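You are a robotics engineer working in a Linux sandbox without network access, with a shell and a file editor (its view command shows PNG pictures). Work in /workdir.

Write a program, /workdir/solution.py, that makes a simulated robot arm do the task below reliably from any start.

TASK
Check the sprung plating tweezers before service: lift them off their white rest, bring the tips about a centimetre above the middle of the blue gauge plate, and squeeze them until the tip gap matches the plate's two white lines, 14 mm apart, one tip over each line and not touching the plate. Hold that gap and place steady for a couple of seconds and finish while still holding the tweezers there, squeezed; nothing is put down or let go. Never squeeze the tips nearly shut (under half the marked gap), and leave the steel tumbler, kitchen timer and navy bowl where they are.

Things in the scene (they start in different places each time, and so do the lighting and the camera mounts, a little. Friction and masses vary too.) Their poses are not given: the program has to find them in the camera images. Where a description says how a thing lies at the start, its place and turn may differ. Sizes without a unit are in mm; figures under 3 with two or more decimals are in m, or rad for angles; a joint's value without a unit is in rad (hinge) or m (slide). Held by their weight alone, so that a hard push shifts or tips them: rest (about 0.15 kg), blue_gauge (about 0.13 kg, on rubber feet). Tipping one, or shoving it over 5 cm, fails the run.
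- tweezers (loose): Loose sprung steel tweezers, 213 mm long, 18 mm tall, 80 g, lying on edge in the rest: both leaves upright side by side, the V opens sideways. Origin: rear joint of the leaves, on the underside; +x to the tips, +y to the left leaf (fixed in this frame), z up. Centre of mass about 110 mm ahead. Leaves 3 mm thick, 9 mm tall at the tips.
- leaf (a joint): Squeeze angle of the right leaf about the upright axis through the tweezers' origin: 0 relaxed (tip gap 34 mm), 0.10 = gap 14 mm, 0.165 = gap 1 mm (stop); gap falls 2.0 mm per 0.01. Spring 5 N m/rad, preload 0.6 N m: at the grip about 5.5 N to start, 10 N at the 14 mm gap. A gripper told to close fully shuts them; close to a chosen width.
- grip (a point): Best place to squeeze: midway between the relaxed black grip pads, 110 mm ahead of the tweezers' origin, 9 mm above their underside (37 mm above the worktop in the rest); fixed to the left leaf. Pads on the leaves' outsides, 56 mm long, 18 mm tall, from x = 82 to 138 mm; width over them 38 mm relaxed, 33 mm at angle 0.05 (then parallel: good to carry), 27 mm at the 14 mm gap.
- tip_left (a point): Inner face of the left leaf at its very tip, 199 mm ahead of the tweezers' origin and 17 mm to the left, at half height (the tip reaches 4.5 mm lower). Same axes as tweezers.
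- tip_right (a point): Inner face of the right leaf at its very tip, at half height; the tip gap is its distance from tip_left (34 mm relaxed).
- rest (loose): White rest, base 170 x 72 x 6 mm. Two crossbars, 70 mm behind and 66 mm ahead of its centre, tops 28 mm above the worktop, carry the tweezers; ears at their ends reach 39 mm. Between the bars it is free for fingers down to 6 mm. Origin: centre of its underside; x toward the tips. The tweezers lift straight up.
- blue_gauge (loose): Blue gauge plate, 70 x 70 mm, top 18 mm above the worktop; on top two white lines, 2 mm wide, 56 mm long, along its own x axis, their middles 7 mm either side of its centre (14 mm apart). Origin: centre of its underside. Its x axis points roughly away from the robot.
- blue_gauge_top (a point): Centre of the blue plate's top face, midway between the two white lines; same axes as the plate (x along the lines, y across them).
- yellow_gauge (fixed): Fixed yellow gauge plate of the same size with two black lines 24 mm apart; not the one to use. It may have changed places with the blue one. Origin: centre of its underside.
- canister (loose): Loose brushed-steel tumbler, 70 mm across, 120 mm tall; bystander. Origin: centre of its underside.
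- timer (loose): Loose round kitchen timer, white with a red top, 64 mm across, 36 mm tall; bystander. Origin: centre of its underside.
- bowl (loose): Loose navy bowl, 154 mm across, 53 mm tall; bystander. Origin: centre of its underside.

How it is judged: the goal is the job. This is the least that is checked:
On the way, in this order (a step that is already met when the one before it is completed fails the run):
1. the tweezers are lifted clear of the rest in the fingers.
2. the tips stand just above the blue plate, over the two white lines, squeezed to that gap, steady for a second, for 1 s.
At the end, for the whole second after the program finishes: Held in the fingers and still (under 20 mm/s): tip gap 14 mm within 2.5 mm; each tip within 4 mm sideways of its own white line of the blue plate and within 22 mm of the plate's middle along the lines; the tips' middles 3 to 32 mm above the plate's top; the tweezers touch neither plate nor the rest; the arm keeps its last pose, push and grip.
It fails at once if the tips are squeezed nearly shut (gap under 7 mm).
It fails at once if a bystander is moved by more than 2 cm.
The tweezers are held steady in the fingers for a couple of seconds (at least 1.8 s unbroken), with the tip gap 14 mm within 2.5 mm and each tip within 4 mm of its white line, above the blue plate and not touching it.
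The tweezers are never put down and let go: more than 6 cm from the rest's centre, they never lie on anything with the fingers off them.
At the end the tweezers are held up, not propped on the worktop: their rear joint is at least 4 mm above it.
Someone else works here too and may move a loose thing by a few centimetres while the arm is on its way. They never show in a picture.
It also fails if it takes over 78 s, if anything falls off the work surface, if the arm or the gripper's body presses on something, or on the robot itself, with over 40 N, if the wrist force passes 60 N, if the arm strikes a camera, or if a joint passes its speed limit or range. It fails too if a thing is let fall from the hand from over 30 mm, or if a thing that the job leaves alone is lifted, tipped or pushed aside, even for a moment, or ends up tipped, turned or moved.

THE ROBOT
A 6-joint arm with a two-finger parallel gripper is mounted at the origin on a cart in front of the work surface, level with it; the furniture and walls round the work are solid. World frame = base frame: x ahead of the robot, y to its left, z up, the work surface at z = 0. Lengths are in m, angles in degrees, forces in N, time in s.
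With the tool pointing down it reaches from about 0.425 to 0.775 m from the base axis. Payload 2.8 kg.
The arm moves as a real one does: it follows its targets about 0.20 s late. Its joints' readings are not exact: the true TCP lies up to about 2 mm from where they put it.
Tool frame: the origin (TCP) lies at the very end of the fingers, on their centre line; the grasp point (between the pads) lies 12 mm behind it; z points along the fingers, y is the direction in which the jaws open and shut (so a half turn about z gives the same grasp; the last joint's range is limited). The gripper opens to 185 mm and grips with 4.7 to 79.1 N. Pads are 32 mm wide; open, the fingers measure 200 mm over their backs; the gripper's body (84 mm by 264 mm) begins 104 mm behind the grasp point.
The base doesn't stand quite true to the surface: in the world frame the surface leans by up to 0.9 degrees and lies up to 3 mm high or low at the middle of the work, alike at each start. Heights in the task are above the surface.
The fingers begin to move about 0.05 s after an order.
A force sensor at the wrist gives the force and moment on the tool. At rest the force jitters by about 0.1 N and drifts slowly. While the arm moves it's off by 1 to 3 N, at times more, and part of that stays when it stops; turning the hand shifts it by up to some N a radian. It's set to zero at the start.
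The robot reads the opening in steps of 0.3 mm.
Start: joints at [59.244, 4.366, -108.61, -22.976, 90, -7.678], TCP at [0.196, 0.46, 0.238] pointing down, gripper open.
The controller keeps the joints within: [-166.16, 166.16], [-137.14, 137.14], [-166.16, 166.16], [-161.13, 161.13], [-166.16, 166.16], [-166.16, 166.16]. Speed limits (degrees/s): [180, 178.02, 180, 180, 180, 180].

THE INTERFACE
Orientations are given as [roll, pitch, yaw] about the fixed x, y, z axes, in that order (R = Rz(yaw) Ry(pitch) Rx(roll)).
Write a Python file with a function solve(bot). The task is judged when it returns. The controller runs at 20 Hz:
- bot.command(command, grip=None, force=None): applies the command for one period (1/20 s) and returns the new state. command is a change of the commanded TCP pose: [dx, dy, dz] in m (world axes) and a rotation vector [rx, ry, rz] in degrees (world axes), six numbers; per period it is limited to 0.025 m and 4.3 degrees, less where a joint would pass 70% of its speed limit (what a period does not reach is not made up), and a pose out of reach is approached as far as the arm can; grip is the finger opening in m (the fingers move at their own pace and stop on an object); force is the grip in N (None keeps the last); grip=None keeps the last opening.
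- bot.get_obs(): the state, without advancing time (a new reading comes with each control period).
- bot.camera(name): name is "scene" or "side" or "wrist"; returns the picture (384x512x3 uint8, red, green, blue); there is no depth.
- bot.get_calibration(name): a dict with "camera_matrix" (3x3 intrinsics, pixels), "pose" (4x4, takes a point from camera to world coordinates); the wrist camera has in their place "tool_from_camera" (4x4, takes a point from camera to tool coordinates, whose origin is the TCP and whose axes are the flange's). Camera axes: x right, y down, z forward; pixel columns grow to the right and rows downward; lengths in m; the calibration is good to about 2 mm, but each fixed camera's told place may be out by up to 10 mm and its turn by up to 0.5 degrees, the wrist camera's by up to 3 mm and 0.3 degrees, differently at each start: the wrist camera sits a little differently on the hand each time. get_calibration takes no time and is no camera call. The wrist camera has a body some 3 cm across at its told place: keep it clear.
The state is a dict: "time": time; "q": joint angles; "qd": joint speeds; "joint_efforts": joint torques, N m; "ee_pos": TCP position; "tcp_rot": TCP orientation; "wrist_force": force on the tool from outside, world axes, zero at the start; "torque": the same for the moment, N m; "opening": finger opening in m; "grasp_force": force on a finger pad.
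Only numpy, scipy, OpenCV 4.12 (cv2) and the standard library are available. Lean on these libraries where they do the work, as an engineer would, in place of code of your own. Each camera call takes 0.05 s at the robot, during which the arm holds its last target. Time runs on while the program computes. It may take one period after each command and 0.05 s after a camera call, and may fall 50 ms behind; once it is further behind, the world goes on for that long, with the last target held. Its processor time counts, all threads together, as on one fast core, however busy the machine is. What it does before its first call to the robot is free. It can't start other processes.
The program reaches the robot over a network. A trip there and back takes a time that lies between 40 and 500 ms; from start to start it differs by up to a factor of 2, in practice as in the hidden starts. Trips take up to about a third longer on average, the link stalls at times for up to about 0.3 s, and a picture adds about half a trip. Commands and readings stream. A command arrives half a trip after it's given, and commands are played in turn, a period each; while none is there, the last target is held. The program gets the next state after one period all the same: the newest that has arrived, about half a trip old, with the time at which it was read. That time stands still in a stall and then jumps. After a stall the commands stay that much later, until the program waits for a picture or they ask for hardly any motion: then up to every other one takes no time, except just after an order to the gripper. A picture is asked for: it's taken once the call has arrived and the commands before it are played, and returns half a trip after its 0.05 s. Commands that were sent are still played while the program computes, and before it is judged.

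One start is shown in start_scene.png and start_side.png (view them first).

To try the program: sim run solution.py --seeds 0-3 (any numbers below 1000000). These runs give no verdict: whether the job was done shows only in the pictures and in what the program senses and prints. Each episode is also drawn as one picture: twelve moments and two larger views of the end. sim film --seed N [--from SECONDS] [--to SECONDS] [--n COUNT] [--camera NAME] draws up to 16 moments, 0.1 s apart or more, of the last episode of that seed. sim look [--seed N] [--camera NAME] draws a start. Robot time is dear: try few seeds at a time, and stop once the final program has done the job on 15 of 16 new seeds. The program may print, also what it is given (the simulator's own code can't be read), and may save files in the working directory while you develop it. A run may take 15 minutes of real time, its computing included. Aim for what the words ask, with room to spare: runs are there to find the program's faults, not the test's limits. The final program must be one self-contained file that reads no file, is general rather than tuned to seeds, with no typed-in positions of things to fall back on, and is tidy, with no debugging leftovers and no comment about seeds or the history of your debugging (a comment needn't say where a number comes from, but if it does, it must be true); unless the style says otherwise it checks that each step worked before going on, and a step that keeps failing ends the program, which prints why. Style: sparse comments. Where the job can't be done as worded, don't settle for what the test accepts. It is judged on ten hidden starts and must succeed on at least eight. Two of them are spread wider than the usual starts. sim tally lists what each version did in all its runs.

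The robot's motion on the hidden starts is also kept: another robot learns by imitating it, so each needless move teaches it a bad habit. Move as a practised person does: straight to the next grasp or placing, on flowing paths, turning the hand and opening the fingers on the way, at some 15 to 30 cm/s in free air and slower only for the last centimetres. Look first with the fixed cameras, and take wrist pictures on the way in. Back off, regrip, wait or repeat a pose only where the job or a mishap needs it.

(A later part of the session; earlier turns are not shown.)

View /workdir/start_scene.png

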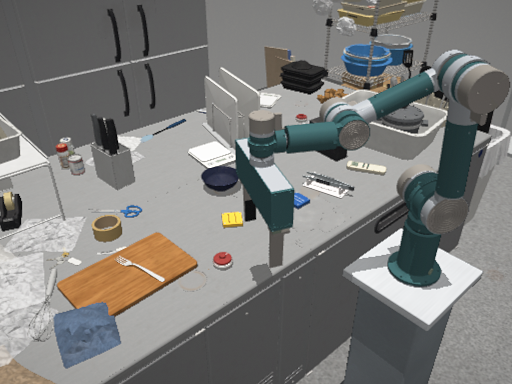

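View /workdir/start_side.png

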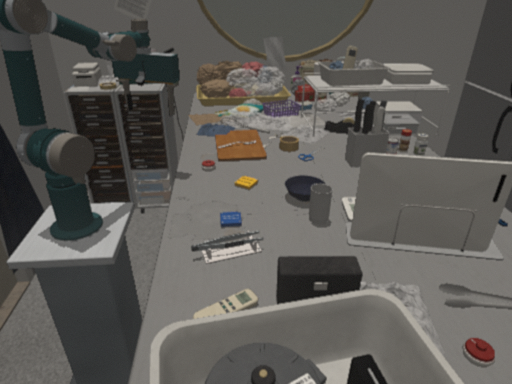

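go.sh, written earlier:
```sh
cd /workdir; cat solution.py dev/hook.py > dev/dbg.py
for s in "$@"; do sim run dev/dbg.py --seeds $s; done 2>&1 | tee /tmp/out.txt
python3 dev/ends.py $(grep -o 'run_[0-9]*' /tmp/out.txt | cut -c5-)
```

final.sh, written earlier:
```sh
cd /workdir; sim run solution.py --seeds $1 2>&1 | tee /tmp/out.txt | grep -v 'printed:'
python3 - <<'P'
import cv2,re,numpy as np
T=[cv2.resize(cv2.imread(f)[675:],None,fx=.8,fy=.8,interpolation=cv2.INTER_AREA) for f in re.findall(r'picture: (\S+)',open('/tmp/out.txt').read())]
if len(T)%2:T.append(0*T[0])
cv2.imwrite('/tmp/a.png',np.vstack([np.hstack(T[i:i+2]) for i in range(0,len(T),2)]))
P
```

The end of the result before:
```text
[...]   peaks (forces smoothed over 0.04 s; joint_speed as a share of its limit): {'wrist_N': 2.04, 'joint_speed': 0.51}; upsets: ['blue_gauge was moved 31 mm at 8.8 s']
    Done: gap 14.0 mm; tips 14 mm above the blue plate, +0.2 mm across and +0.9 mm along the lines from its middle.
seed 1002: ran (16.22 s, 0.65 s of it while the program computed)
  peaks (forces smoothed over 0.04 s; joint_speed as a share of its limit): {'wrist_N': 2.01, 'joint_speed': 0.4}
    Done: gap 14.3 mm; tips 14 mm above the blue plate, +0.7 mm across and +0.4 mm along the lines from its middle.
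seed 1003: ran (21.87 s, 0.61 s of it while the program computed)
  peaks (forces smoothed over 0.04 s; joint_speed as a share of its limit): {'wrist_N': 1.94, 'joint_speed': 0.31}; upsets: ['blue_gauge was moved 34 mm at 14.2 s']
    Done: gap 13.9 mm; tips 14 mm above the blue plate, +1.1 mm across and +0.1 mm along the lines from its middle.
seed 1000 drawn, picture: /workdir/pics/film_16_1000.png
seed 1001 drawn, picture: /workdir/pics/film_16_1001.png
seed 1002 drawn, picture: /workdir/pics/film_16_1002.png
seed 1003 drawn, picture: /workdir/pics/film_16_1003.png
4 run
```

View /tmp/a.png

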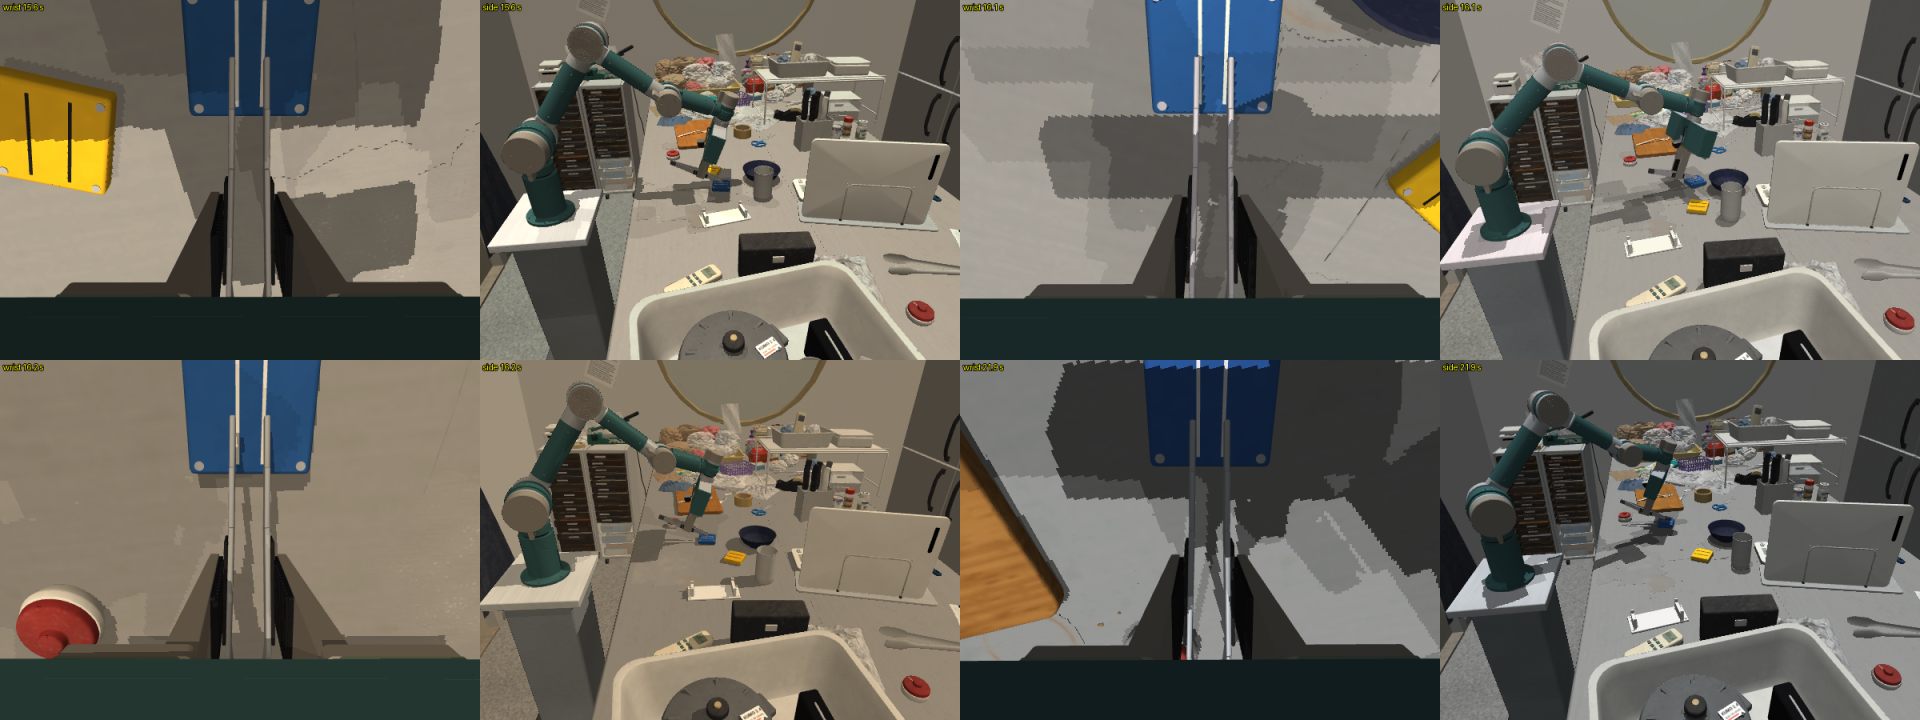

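```bash
cd /workdir; bash dev/final.sh 1004-1009; sim film --seed 1003 --from 7 --to 18 --n 16 --camera side
```

View /tmp/a.png

```text
seed 1004: ran (16.57 s, 0.6 s of it while the program computed)
  peaks (forces smoothed over 0.04 s; joint_speed as a share of its limit): {'wrist_N': 2.12, 'joint_speed': 0.37}; upsets: ['blue_gauge was moved 32 mm at 3.2 s']
    Done: gap 14.0 mm; tips 13 mm above the blue plate, +0.9 mm across and -0.1 mm along the lines from its middle.
seed 1005: ran (19.76 s, 0.57 s of it while the program computed)
  peaks (forces smoothed over 0.04 s; joint_speed as a share of its limit): {'wrist_N': 2.04, 'joint_speed': 0.32}
    Done: gap 14.2 mm; tips 13 mm above the blue plate, -0.1 mm across and -0.4 mm along the lines from its middle.
seed 1006: ran (17.1 s, 0.54 s of it while the program computed)
  peaks (forces smoothed over 0.04 s; joint_speed as a share of its limit): {'wrist_N': 2.07, 'joint_speed': 0.46}; upsets: ['blue_gauge was moved 27 mm at 3.4 s']
    Done: gap 14.2 mm; tips 16 mm above the blue plate, +0.8 mm across and +2.1 mm along the lines from its middle.
seed 1007: ran (17.41 s, 0.62 s of it while the program computed)
  peaks (forces smoothed over 0.04 s; joint_speed as a share of its limit): {'wrist_N': 2.02, 'joint_speed': 0.45}; upsets: ['blue_gauge was moved 19 mm at 2.8 s']
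    Done: gap 14.5 mm; tips 13 mm above the blue plate, -0.4 mm across and +0.1 mm along the lines from its middle.
seed 1008: ran (16.58 s, 0.68 s of it while the program computed)
  peaks (forces smoothed over 0.04 s; joint_speed as a share of its limit): {'wrist_N': 2.07, 'joint_speed': 0.38}; upsets: ['blue_gauge was moved 19 mm at 2.5 s']
    Done: gap 14.4 mm; tips 14 mm above the blue plate, +0.7 mm across and +0.2 mm along the lines from its middle.
seed 1009: ran (16.85 s, 0.47 s of it while the program computed)
  peaks (forces smoothed over 0.04 s; joint_speed as a share of its limit): {'wrist_N': 1.94, 'joint_speed': 0.31}; upsets: ['blue_gauge was moved 32 mm at 9.2 s']
    Done: gap 14.0 mm; tips 13 mm above the blue plate, +1.1 mm across and -0.1 mm along the lines from its middle.
seed 1004 drawn, picture: /workdir/pics/film_22_1004.png
seed 1005 drawn, picture: /workdir/pics/film_22_1005.png
seed 1006 drawn, picture: /workdir/pics/film_22_1006.png
seed 1007 drawn, picture: /workdir/pics/film_22_1007.png
seed 1008 drawn, picture: /workdir/pics/film_22_1008.png
seed 1009 drawn, picture: /workdir/pics/film_22_1009.png
6 run
picture: /workdir/pics/part_0_1003.png
```

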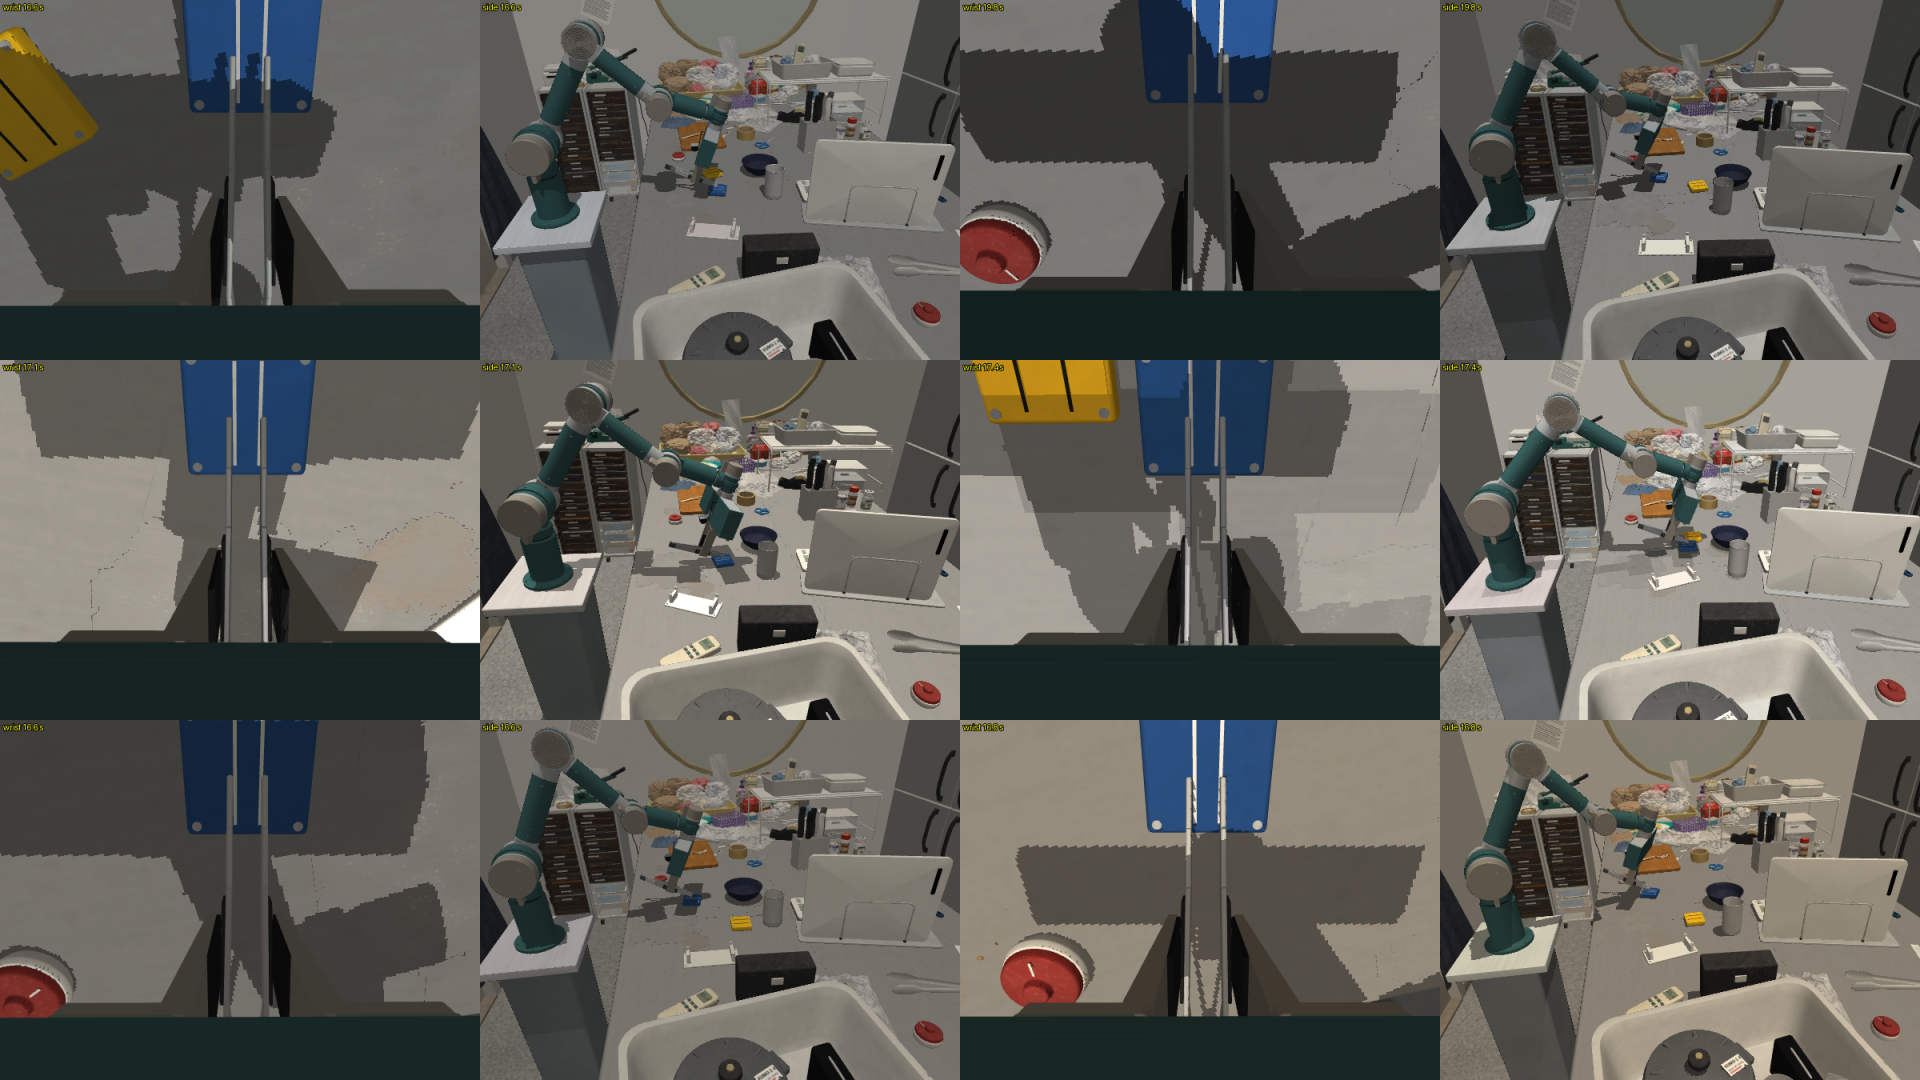

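```bash
cd /workdir; bash dev/final.sh 1010-1015; sim tally; grep -nE 'open\(|pickle|seed|print' solution.py; awk 'length>120' solution.py; sed -n 1,90p solution.py
```

View /tmp/a.png

View /workdir/pics/part_0_1003.png

```text
seed 1010: ran (16.44 s, 0.62 s of it while the program computed)
  peaks (forces smoothed over 0.04 s; joint_speed as a share of its limit): {'wrist_N': 1.93, 'joint_speed': 0.46}
    Done: gap 14.2 mm; tips 15 mm above the blue plate, +0.7 mm across and +1.1 mm along the lines from its middle.
seed 1011: ran (15.95 s, 0.57 s of it while the program computed)
  peaks (forces smoothed over 0.04 s; joint_speed as a share of its limit): {'wrist_N': 2.33, 'joint_speed': 0.36}; upsets: ['blue_gauge was moved 32 mm at 3.3 s']
    Done: gap 14.3 mm; tips 13 mm above the blue plate, +1.0 mm across and +0.2 mm along the lines from its middle.
seed 1012: ran (16.01 s, 0.58 s of it while the program computed)
  peaks (forces smoothed over 0.04 s; joint_speed as a share of its limit): {'wrist_N': 1.73, 'joint_speed': 0.49}
    Done: gap 14.0 mm; tips 14 mm above the blue plate, +1.0 mm across and +1.1 mm along the lines from its middle.
seed 1013: ran (16.92 s, 0.67 s of it while the program computed)
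  peaks (forces smoothed over 0.04 s; joint_speed as a share of its limit): {'wrist_N': 1.98, 'joint_speed': 0.34}; upsets: ['blue_gauge was moved 30 mm at 9.3 s']
    Done: gap 14.1 mm; tips 15 mm above the blue plate, +0.6 mm across and +0.7 mm along the lines from its middle.
seed 1014: ran (19.72 s, 0.53 s of it while the program computed)
  peaks (forces smoothed over 0.04 s; joint_speed as a share of its limit): {'wrist_N': 1.94, 'joint_speed': 0.42}
    Done: gap 13.9 mm; tips 13 mm above the blue plate, +0.2 mm across and +0.0 mm along the lines from its middle.
seed 1015: ran (18.07 s, 0.69 s of it while the program computed)
  peaks (forces smoothed over 0.04 s; joint_speed as a share of its limit): {'wrist_N': 2.05, 'joint_speed': 0.3}; upsets: ['blue_gauge was moved 29 mm at 9.1 s']
    Done: gap 14.4 mm; tips 13 mm above the blue plate, -0.2 mm across and -0.4 mm along the lines from its middle.
seed 1010 drawn, picture: /workdir/pics/film_28_1010.png
seed 1011 drawn, picture: /workdir/pics/film_28_1011.png
seed 1012 drawn, picture: /workdir/pics/film_28_1012.png
seed 1013 drawn, picture: /workdir/pics/film_28_1013.png
seed 1014 drawn, picture: /workdir/pics/film_28_1014.png
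seed 1015 drawn, picture: /workdir/pics/film_28_1015.png
6 run
version 1, dev/probe0.py: 1 runs, on seeds 0; peak wrist force 0 N, highest fall 0 mm, largest shift of a thing to be left alone 0 mm
version 2, dev/probe1.py: 1 runs, on seeds 0; peak wrist force 2 N, highest fall 0 mm, largest shift of a thing to be left alone 0 mm
version 3, dev/dbg.py: 1 runs, on seeds 0; peak wrist force 2 N, highest fall 0 mm, largest shift of a thing to be left alone 0 mm
version 4, dev/dbg.py: 1 runs, on seeds 0; peak wrist force 2 N, highest fall 0 mm, largest shift of a thing to be left alone 0 mm
version 5, dev/dbg.py: 2 runs, on seeds 0-1; peak wrist force 2 N, highest fall 0 mm, largest shift of a thing to be left alone 0 mm
version 6, dev/dbg.py: 4 runs, on seeds 117,135,141,151; peak wrist force 2 N, highest fall 0 mm, largest shift of a thing to be left alone 0 mm
version 7, dev/dbg.py: 2 runs, on seeds 117,135; peak wrist force 2 N, highest fall 0 mm, largest shift of a thing to be left alone 0 mm
version 8, solution.py as it stands: 16 runs, on seeds 1000-1015; peak wrist force 2 N, highest fall 0 mm, largest shift of a thing to be left alone 0 mm
531:        print(f"Done: gap {left[1] - right[1]:.1f} mm; tips {above:.0f} mm above the blue plate, "
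534:        print(f"Stopped: {reason}.")
"""Lift the sprung tweezers off their rest and hold them, squeezed to 14 mm, over the blue gauge plate."""
import cv2
import numpy as np
from scipy.interpolate import BSpline
from scipy.ndimage import gaussian_filter1d, maximum_filter
from scipy.optimize import least_squares
from scipy.spatial.transform import Rotation
from scipy.special import expit

cv2.setNumThreads(1)

MM = 0.001
PERIOD = 0.05
REACH = (0.35, 0.87)
TRIES = 4

GRIP_HEIGHT = 37 * MM
PAD_TOP = 46 * MM
GRIP_TO_TIPS = 89 * MM
LEAF_THICKNESS = 3 * MM
PLATE_TOP = 18 * MM
GAP = 14 * MM
TIP_HEIGHT = 13 * MM  # of the tips' middles above the plate

GRASP_DEPTH = 11 * MM
LOOK_HEIGHT = 80 * MM
VIEW_AHEAD = 78 * MM  # middle of the wrist camera's free view at carrying height
LIFT = 105 * MM  # carries the tweezers higher than the tumbler
OPEN_WIDTH = 100 * MM
CARRY_WIDTH = 32.5 * MM
SQUEEZE_WIDTH = 27 * MM
MIN_WIDTH = 25.5 * MM
GAP_PER_WIDTH = 2.1
GRIP_FORCE = 25
HOLD_TIME = 2.1


class Failure(Exception):
    pass


def frame(position, yaw=0.0, pitch=0.0, roll=0.0):
    pose = np.eye(4)
    pose[:3, :3] = Rotation.from_euler("xyz", [roll, pitch, yaw], degrees=True).as_matrix()
    pose[:3, 3] = position
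    return pose


def apply(pose, points):
    return np.asarray(points) @ pose[:3, :3].T + pose[:3, 3]


def yaw_of(pose):
    return np.degrees(np.arctan2(pose[1, 0], pose[0, 0]))


def points(x, y, z):
    return np.stack(np.broadcast_arrays(x, y, z), axis=-1).astype(float)


def wall(start, end, width, bottom, top, shade):
    """An upright slab given in mm: its corners in m, and its shade."""
    corners = [(x, y + s * width / 2, z) for x, y in (start, end) for s in (-1, 1) for z in (bottom, top)]
    return np.array(corners) * MM, shade


# Models are layers of slabs, lowest layer first. The rest's origin is under the grip point.
def leaf_model(s):
    return [wall((-106, 4 * s), (-34, 14.5 * s), 3, 28, 46, -0.3),
            wall((-28, 16 * s), (28, 17 * s), 5, 28, 46, -0.3),
            wall((28, 16.5 * s), (89, 18.5 * s), 3, 31, 43, -0.2),
            wall((-28, 17.2 * s), (28, 18.6 * s), 2, 28, 46, -1.3)]


REST_MODEL = [[wall((-90, 0), (80, 0), 72, 4, 6, 0.5)],
              [wall((-80, 0), (-70, 0), 44, 6, 30, 0.2), wall((56, 0), (66, 0), 60, 6, 30, 0.2)],
              [wall((-122, 0), (-100, 0), 10, 28, 46, -0.8)] + leaf_model(1) + leaf_model(-1)]
PADS_MODEL = [[wall((-28, 17.2 * s), (28, 18.6 * s), 2, 45, 46, 1.0) for s in (1, -1)]]
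PLATE_MODEL = [[wall((-35, 0), (35, 0), 70, 3, 18, 1.0)],
               [wall((-28, y), (28, y), 3.5, 18, 18, 0.0) for y in (7, -7)]]
HAND_AT_GRIP = frame([0, 0, -GRASP_DEPTH], roll=180)


class View:
    """A white-balanced picture with its calibration."""

    def __init__(self, picture, matrix, pose):
        tint = np.median(picture[100:300:4, ::4].reshape(-1, 3), axis=0) + 1
        self.rgb = (picture * (tint.mean() / tint)).astype(np.float32)
        self.grey = self.rgb.mean(axis=2)
```

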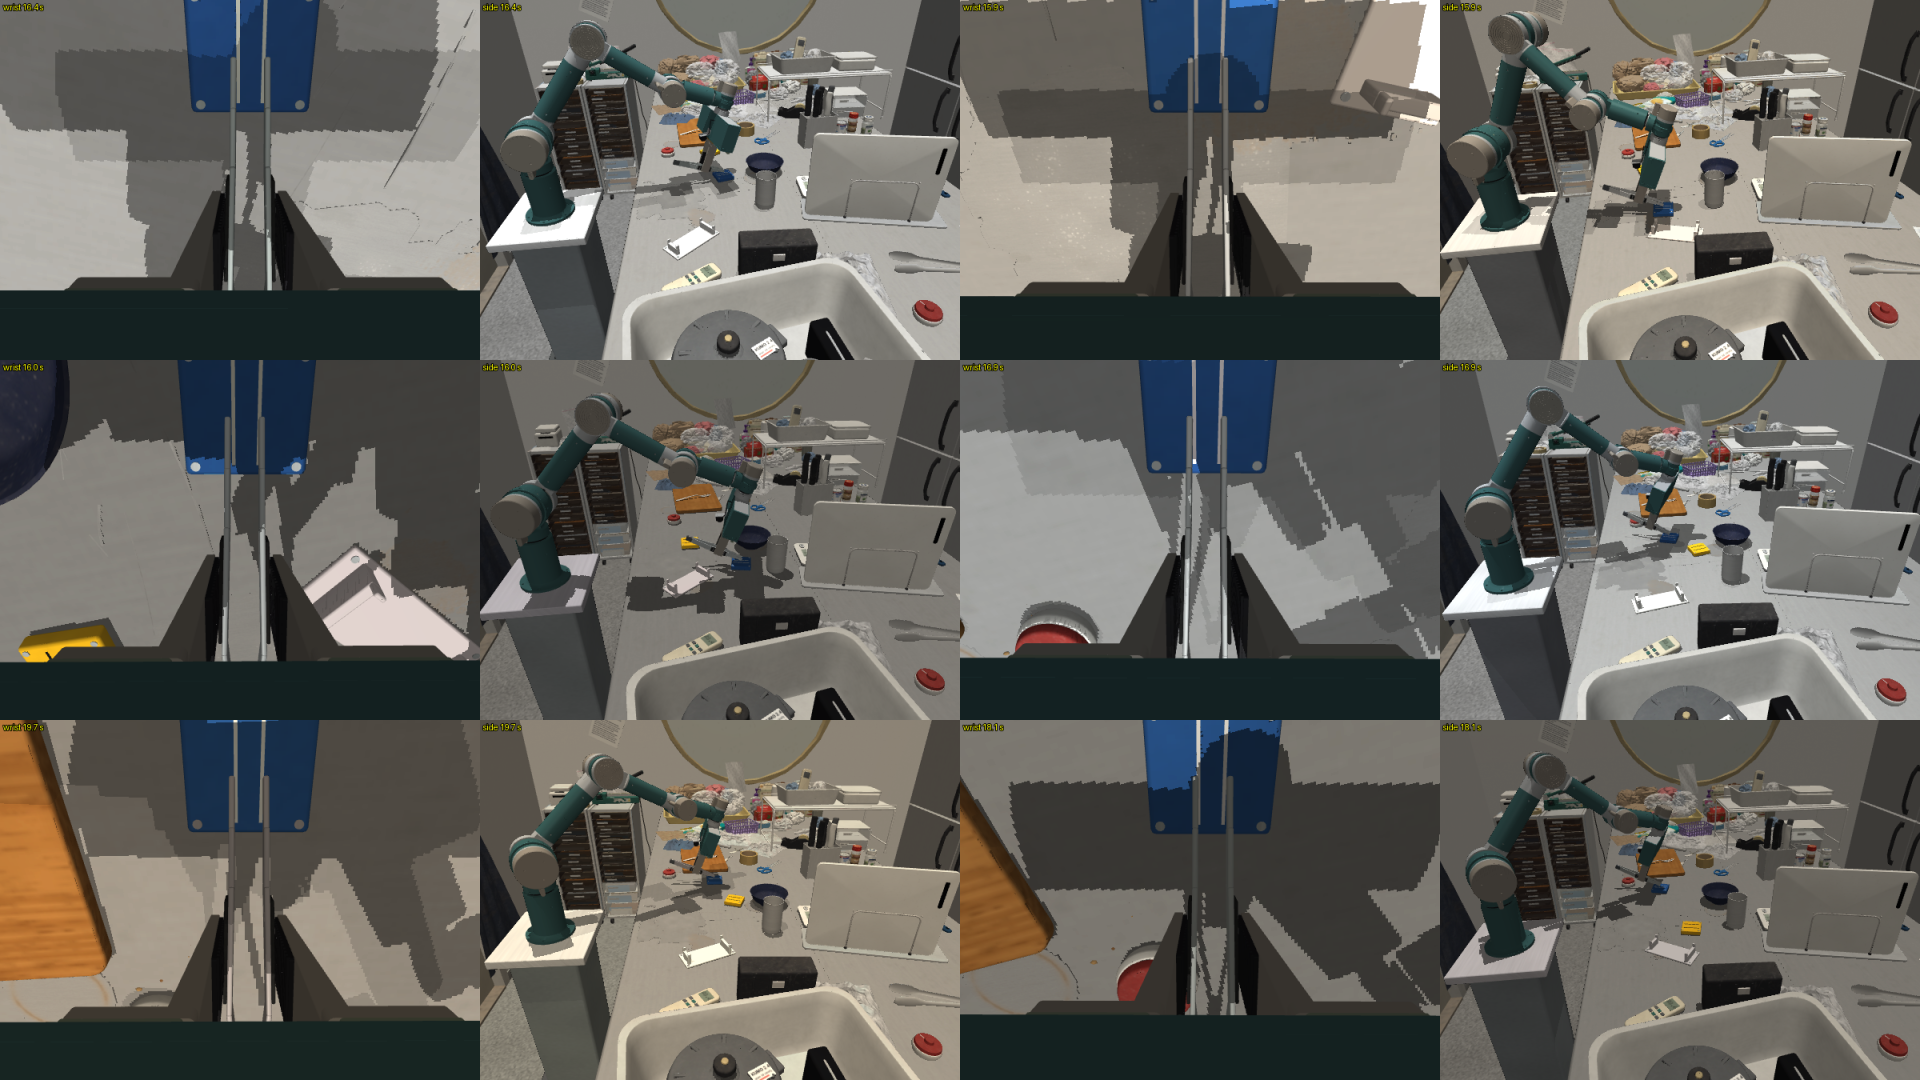

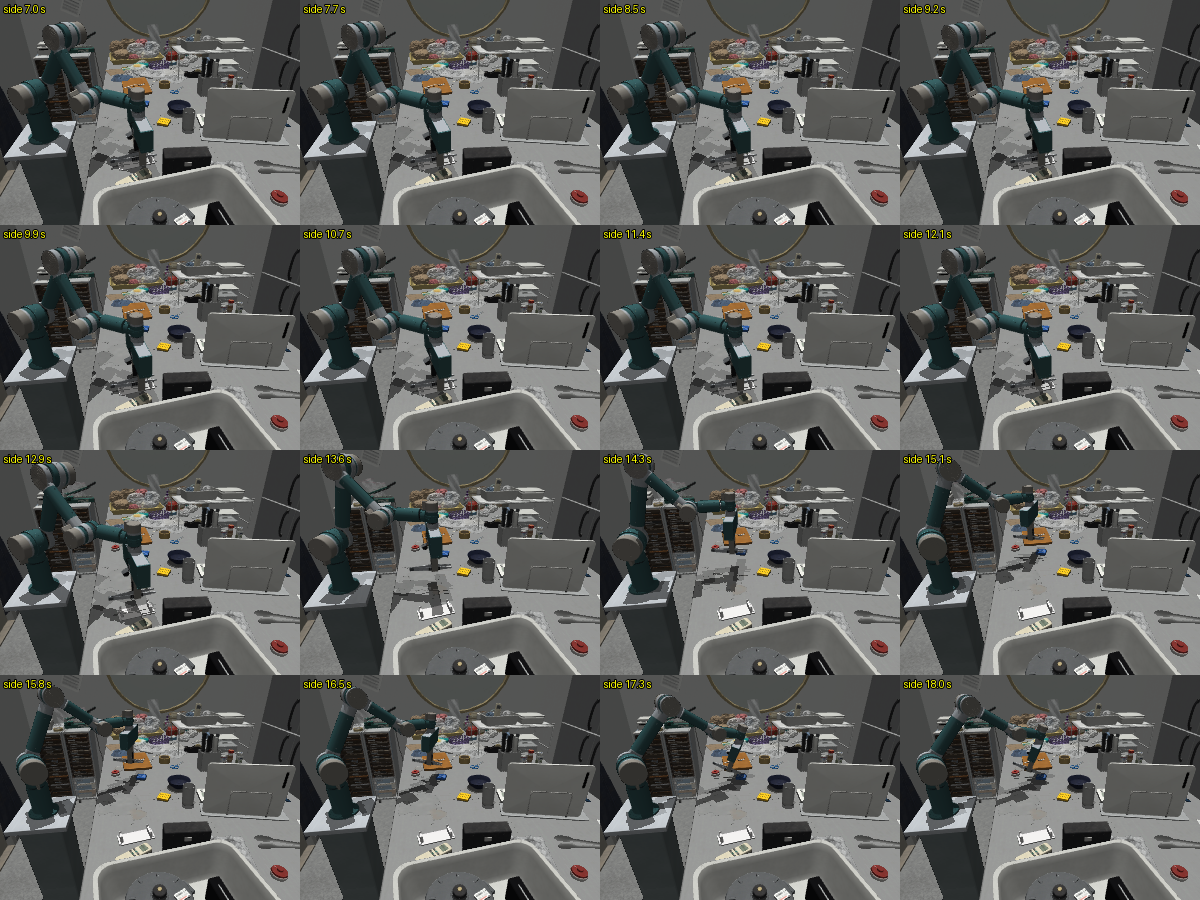

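```bash
cd /workdir; cp solution.py dev/v8.py; bash dev/go.sh 1003; python3 - <<'E'
import pickle,re,cv2,numpy as np
n=re.findall(r'run_\d+',open('/tmp/out.txt').read())[0]; r=pickle.load(open(f'data/{n}.pkl','rb'))
for p in r['pics'][2:7]: print(p[2]['time'],p[2]['ee_pos'].round(4),p[2]['tcp_rot'].round(1))
t=[p[1][...,::-1] for p in r['pics'][2:6]]
cv2.imwrite('/tmp/a.png',cv2.resize(np.vstack([np.hstack(t[:2]),np.hstack(t[2:])]),None,fx=1.7,fy=1.7))
E
```

View /tmp/a.png

```text
seed 1003: ran (20.13 s, 0.62 s of it while the program computed)
  peaks (forces smoothed over 0.04 s; joint_speed as a share of its limit): {'wrist_N': 1.95, 'joint_speed': 0.32}; upsets: ['blue_gauge was moved 34 mm at 11.3 s']
  printed:
      0.8 survey 0.92 [ 493.9 -281.1   20. ] 10 | w 184.7 f 0.0 cpu 0.24
      0.9 survey 1.08 [582.5 311.5  18. ] -18 | w 184.7 f 0.0 cpu 0.09
      5.1 centre_on_fingers [ 0.   0.  -1.5] | w 100.2 f 0.0 cpu 0.01
      5.1 find_grip [ 515.  -279.8   37. ] 9.4 | w 100.2 f 0.0 cpu 0.03
      6.7 find_grip [ 501.7 -281.7   37. ] 10.9 | w 100.2 f 0.0 cpu 0.03
      8.2 find_grip [ 507.8 -280.6   37. ] 9.8 | w 100.2 f 0.0 cpu 0.02
     12.9 find_plate [578.7 345.   18.5] -14.0 | w 32.8 f 7.5 cpu 0.05
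     15.3 find_tips gap 13.85 mid 0.02 rel [ 0.7  1.6 14.6] | w 27.1 f 11.3 cpu 0.01
     16.5 find_tips gap 13.90 mid 0.15 rel [-0.6 -0.3 12.4] | w 27.1 f 11.3 cpu 0.00
     17.2 find_tips gap 13.90 mid 0.15 rel [-0.6 -0.3 12.3] | w 27.1 f 11.3 cpu 0.01
     18.1 find_tips gap 13.90 mid 0.15 rel [-0.6 -0.3 12.5] | w 27.1 f 11.3 cpu 0.00
     18.7 find_tips gap 13.90 mid 0.15 rel [-0.6 -0.3 12.3] | w 27.1 f 11.3 cpu 0.01
    Done: gap 13.9 mm; tips 12 mm above the blue plate, -0.3 mm across and -0.6 mm along the lines from its middle.
    run_50635396
seed 1003 drawn, picture: /workdir/pics/film_29_1003.png
1 run
5.0917 [ 0.4795 -0.2829  0.107 ] [ 1.8e+02 -1.0e-01  1.0e+01]
6.7 [ 0.5164 -0.2802  0.0281] [179.9  -0.2   9.4]
8.1833 [ 0.502  -0.2813  0.0268] [ 1.80e+02 -1.00e-01  1.09e+01]
12.8583 [0.5084 0.335  0.132 ] [-1.80e+02 -1.00e-01 -1.75e+01]
15.2583 [0.4897 0.3681 0.0557] [-180.    19.8  -14. ]
```

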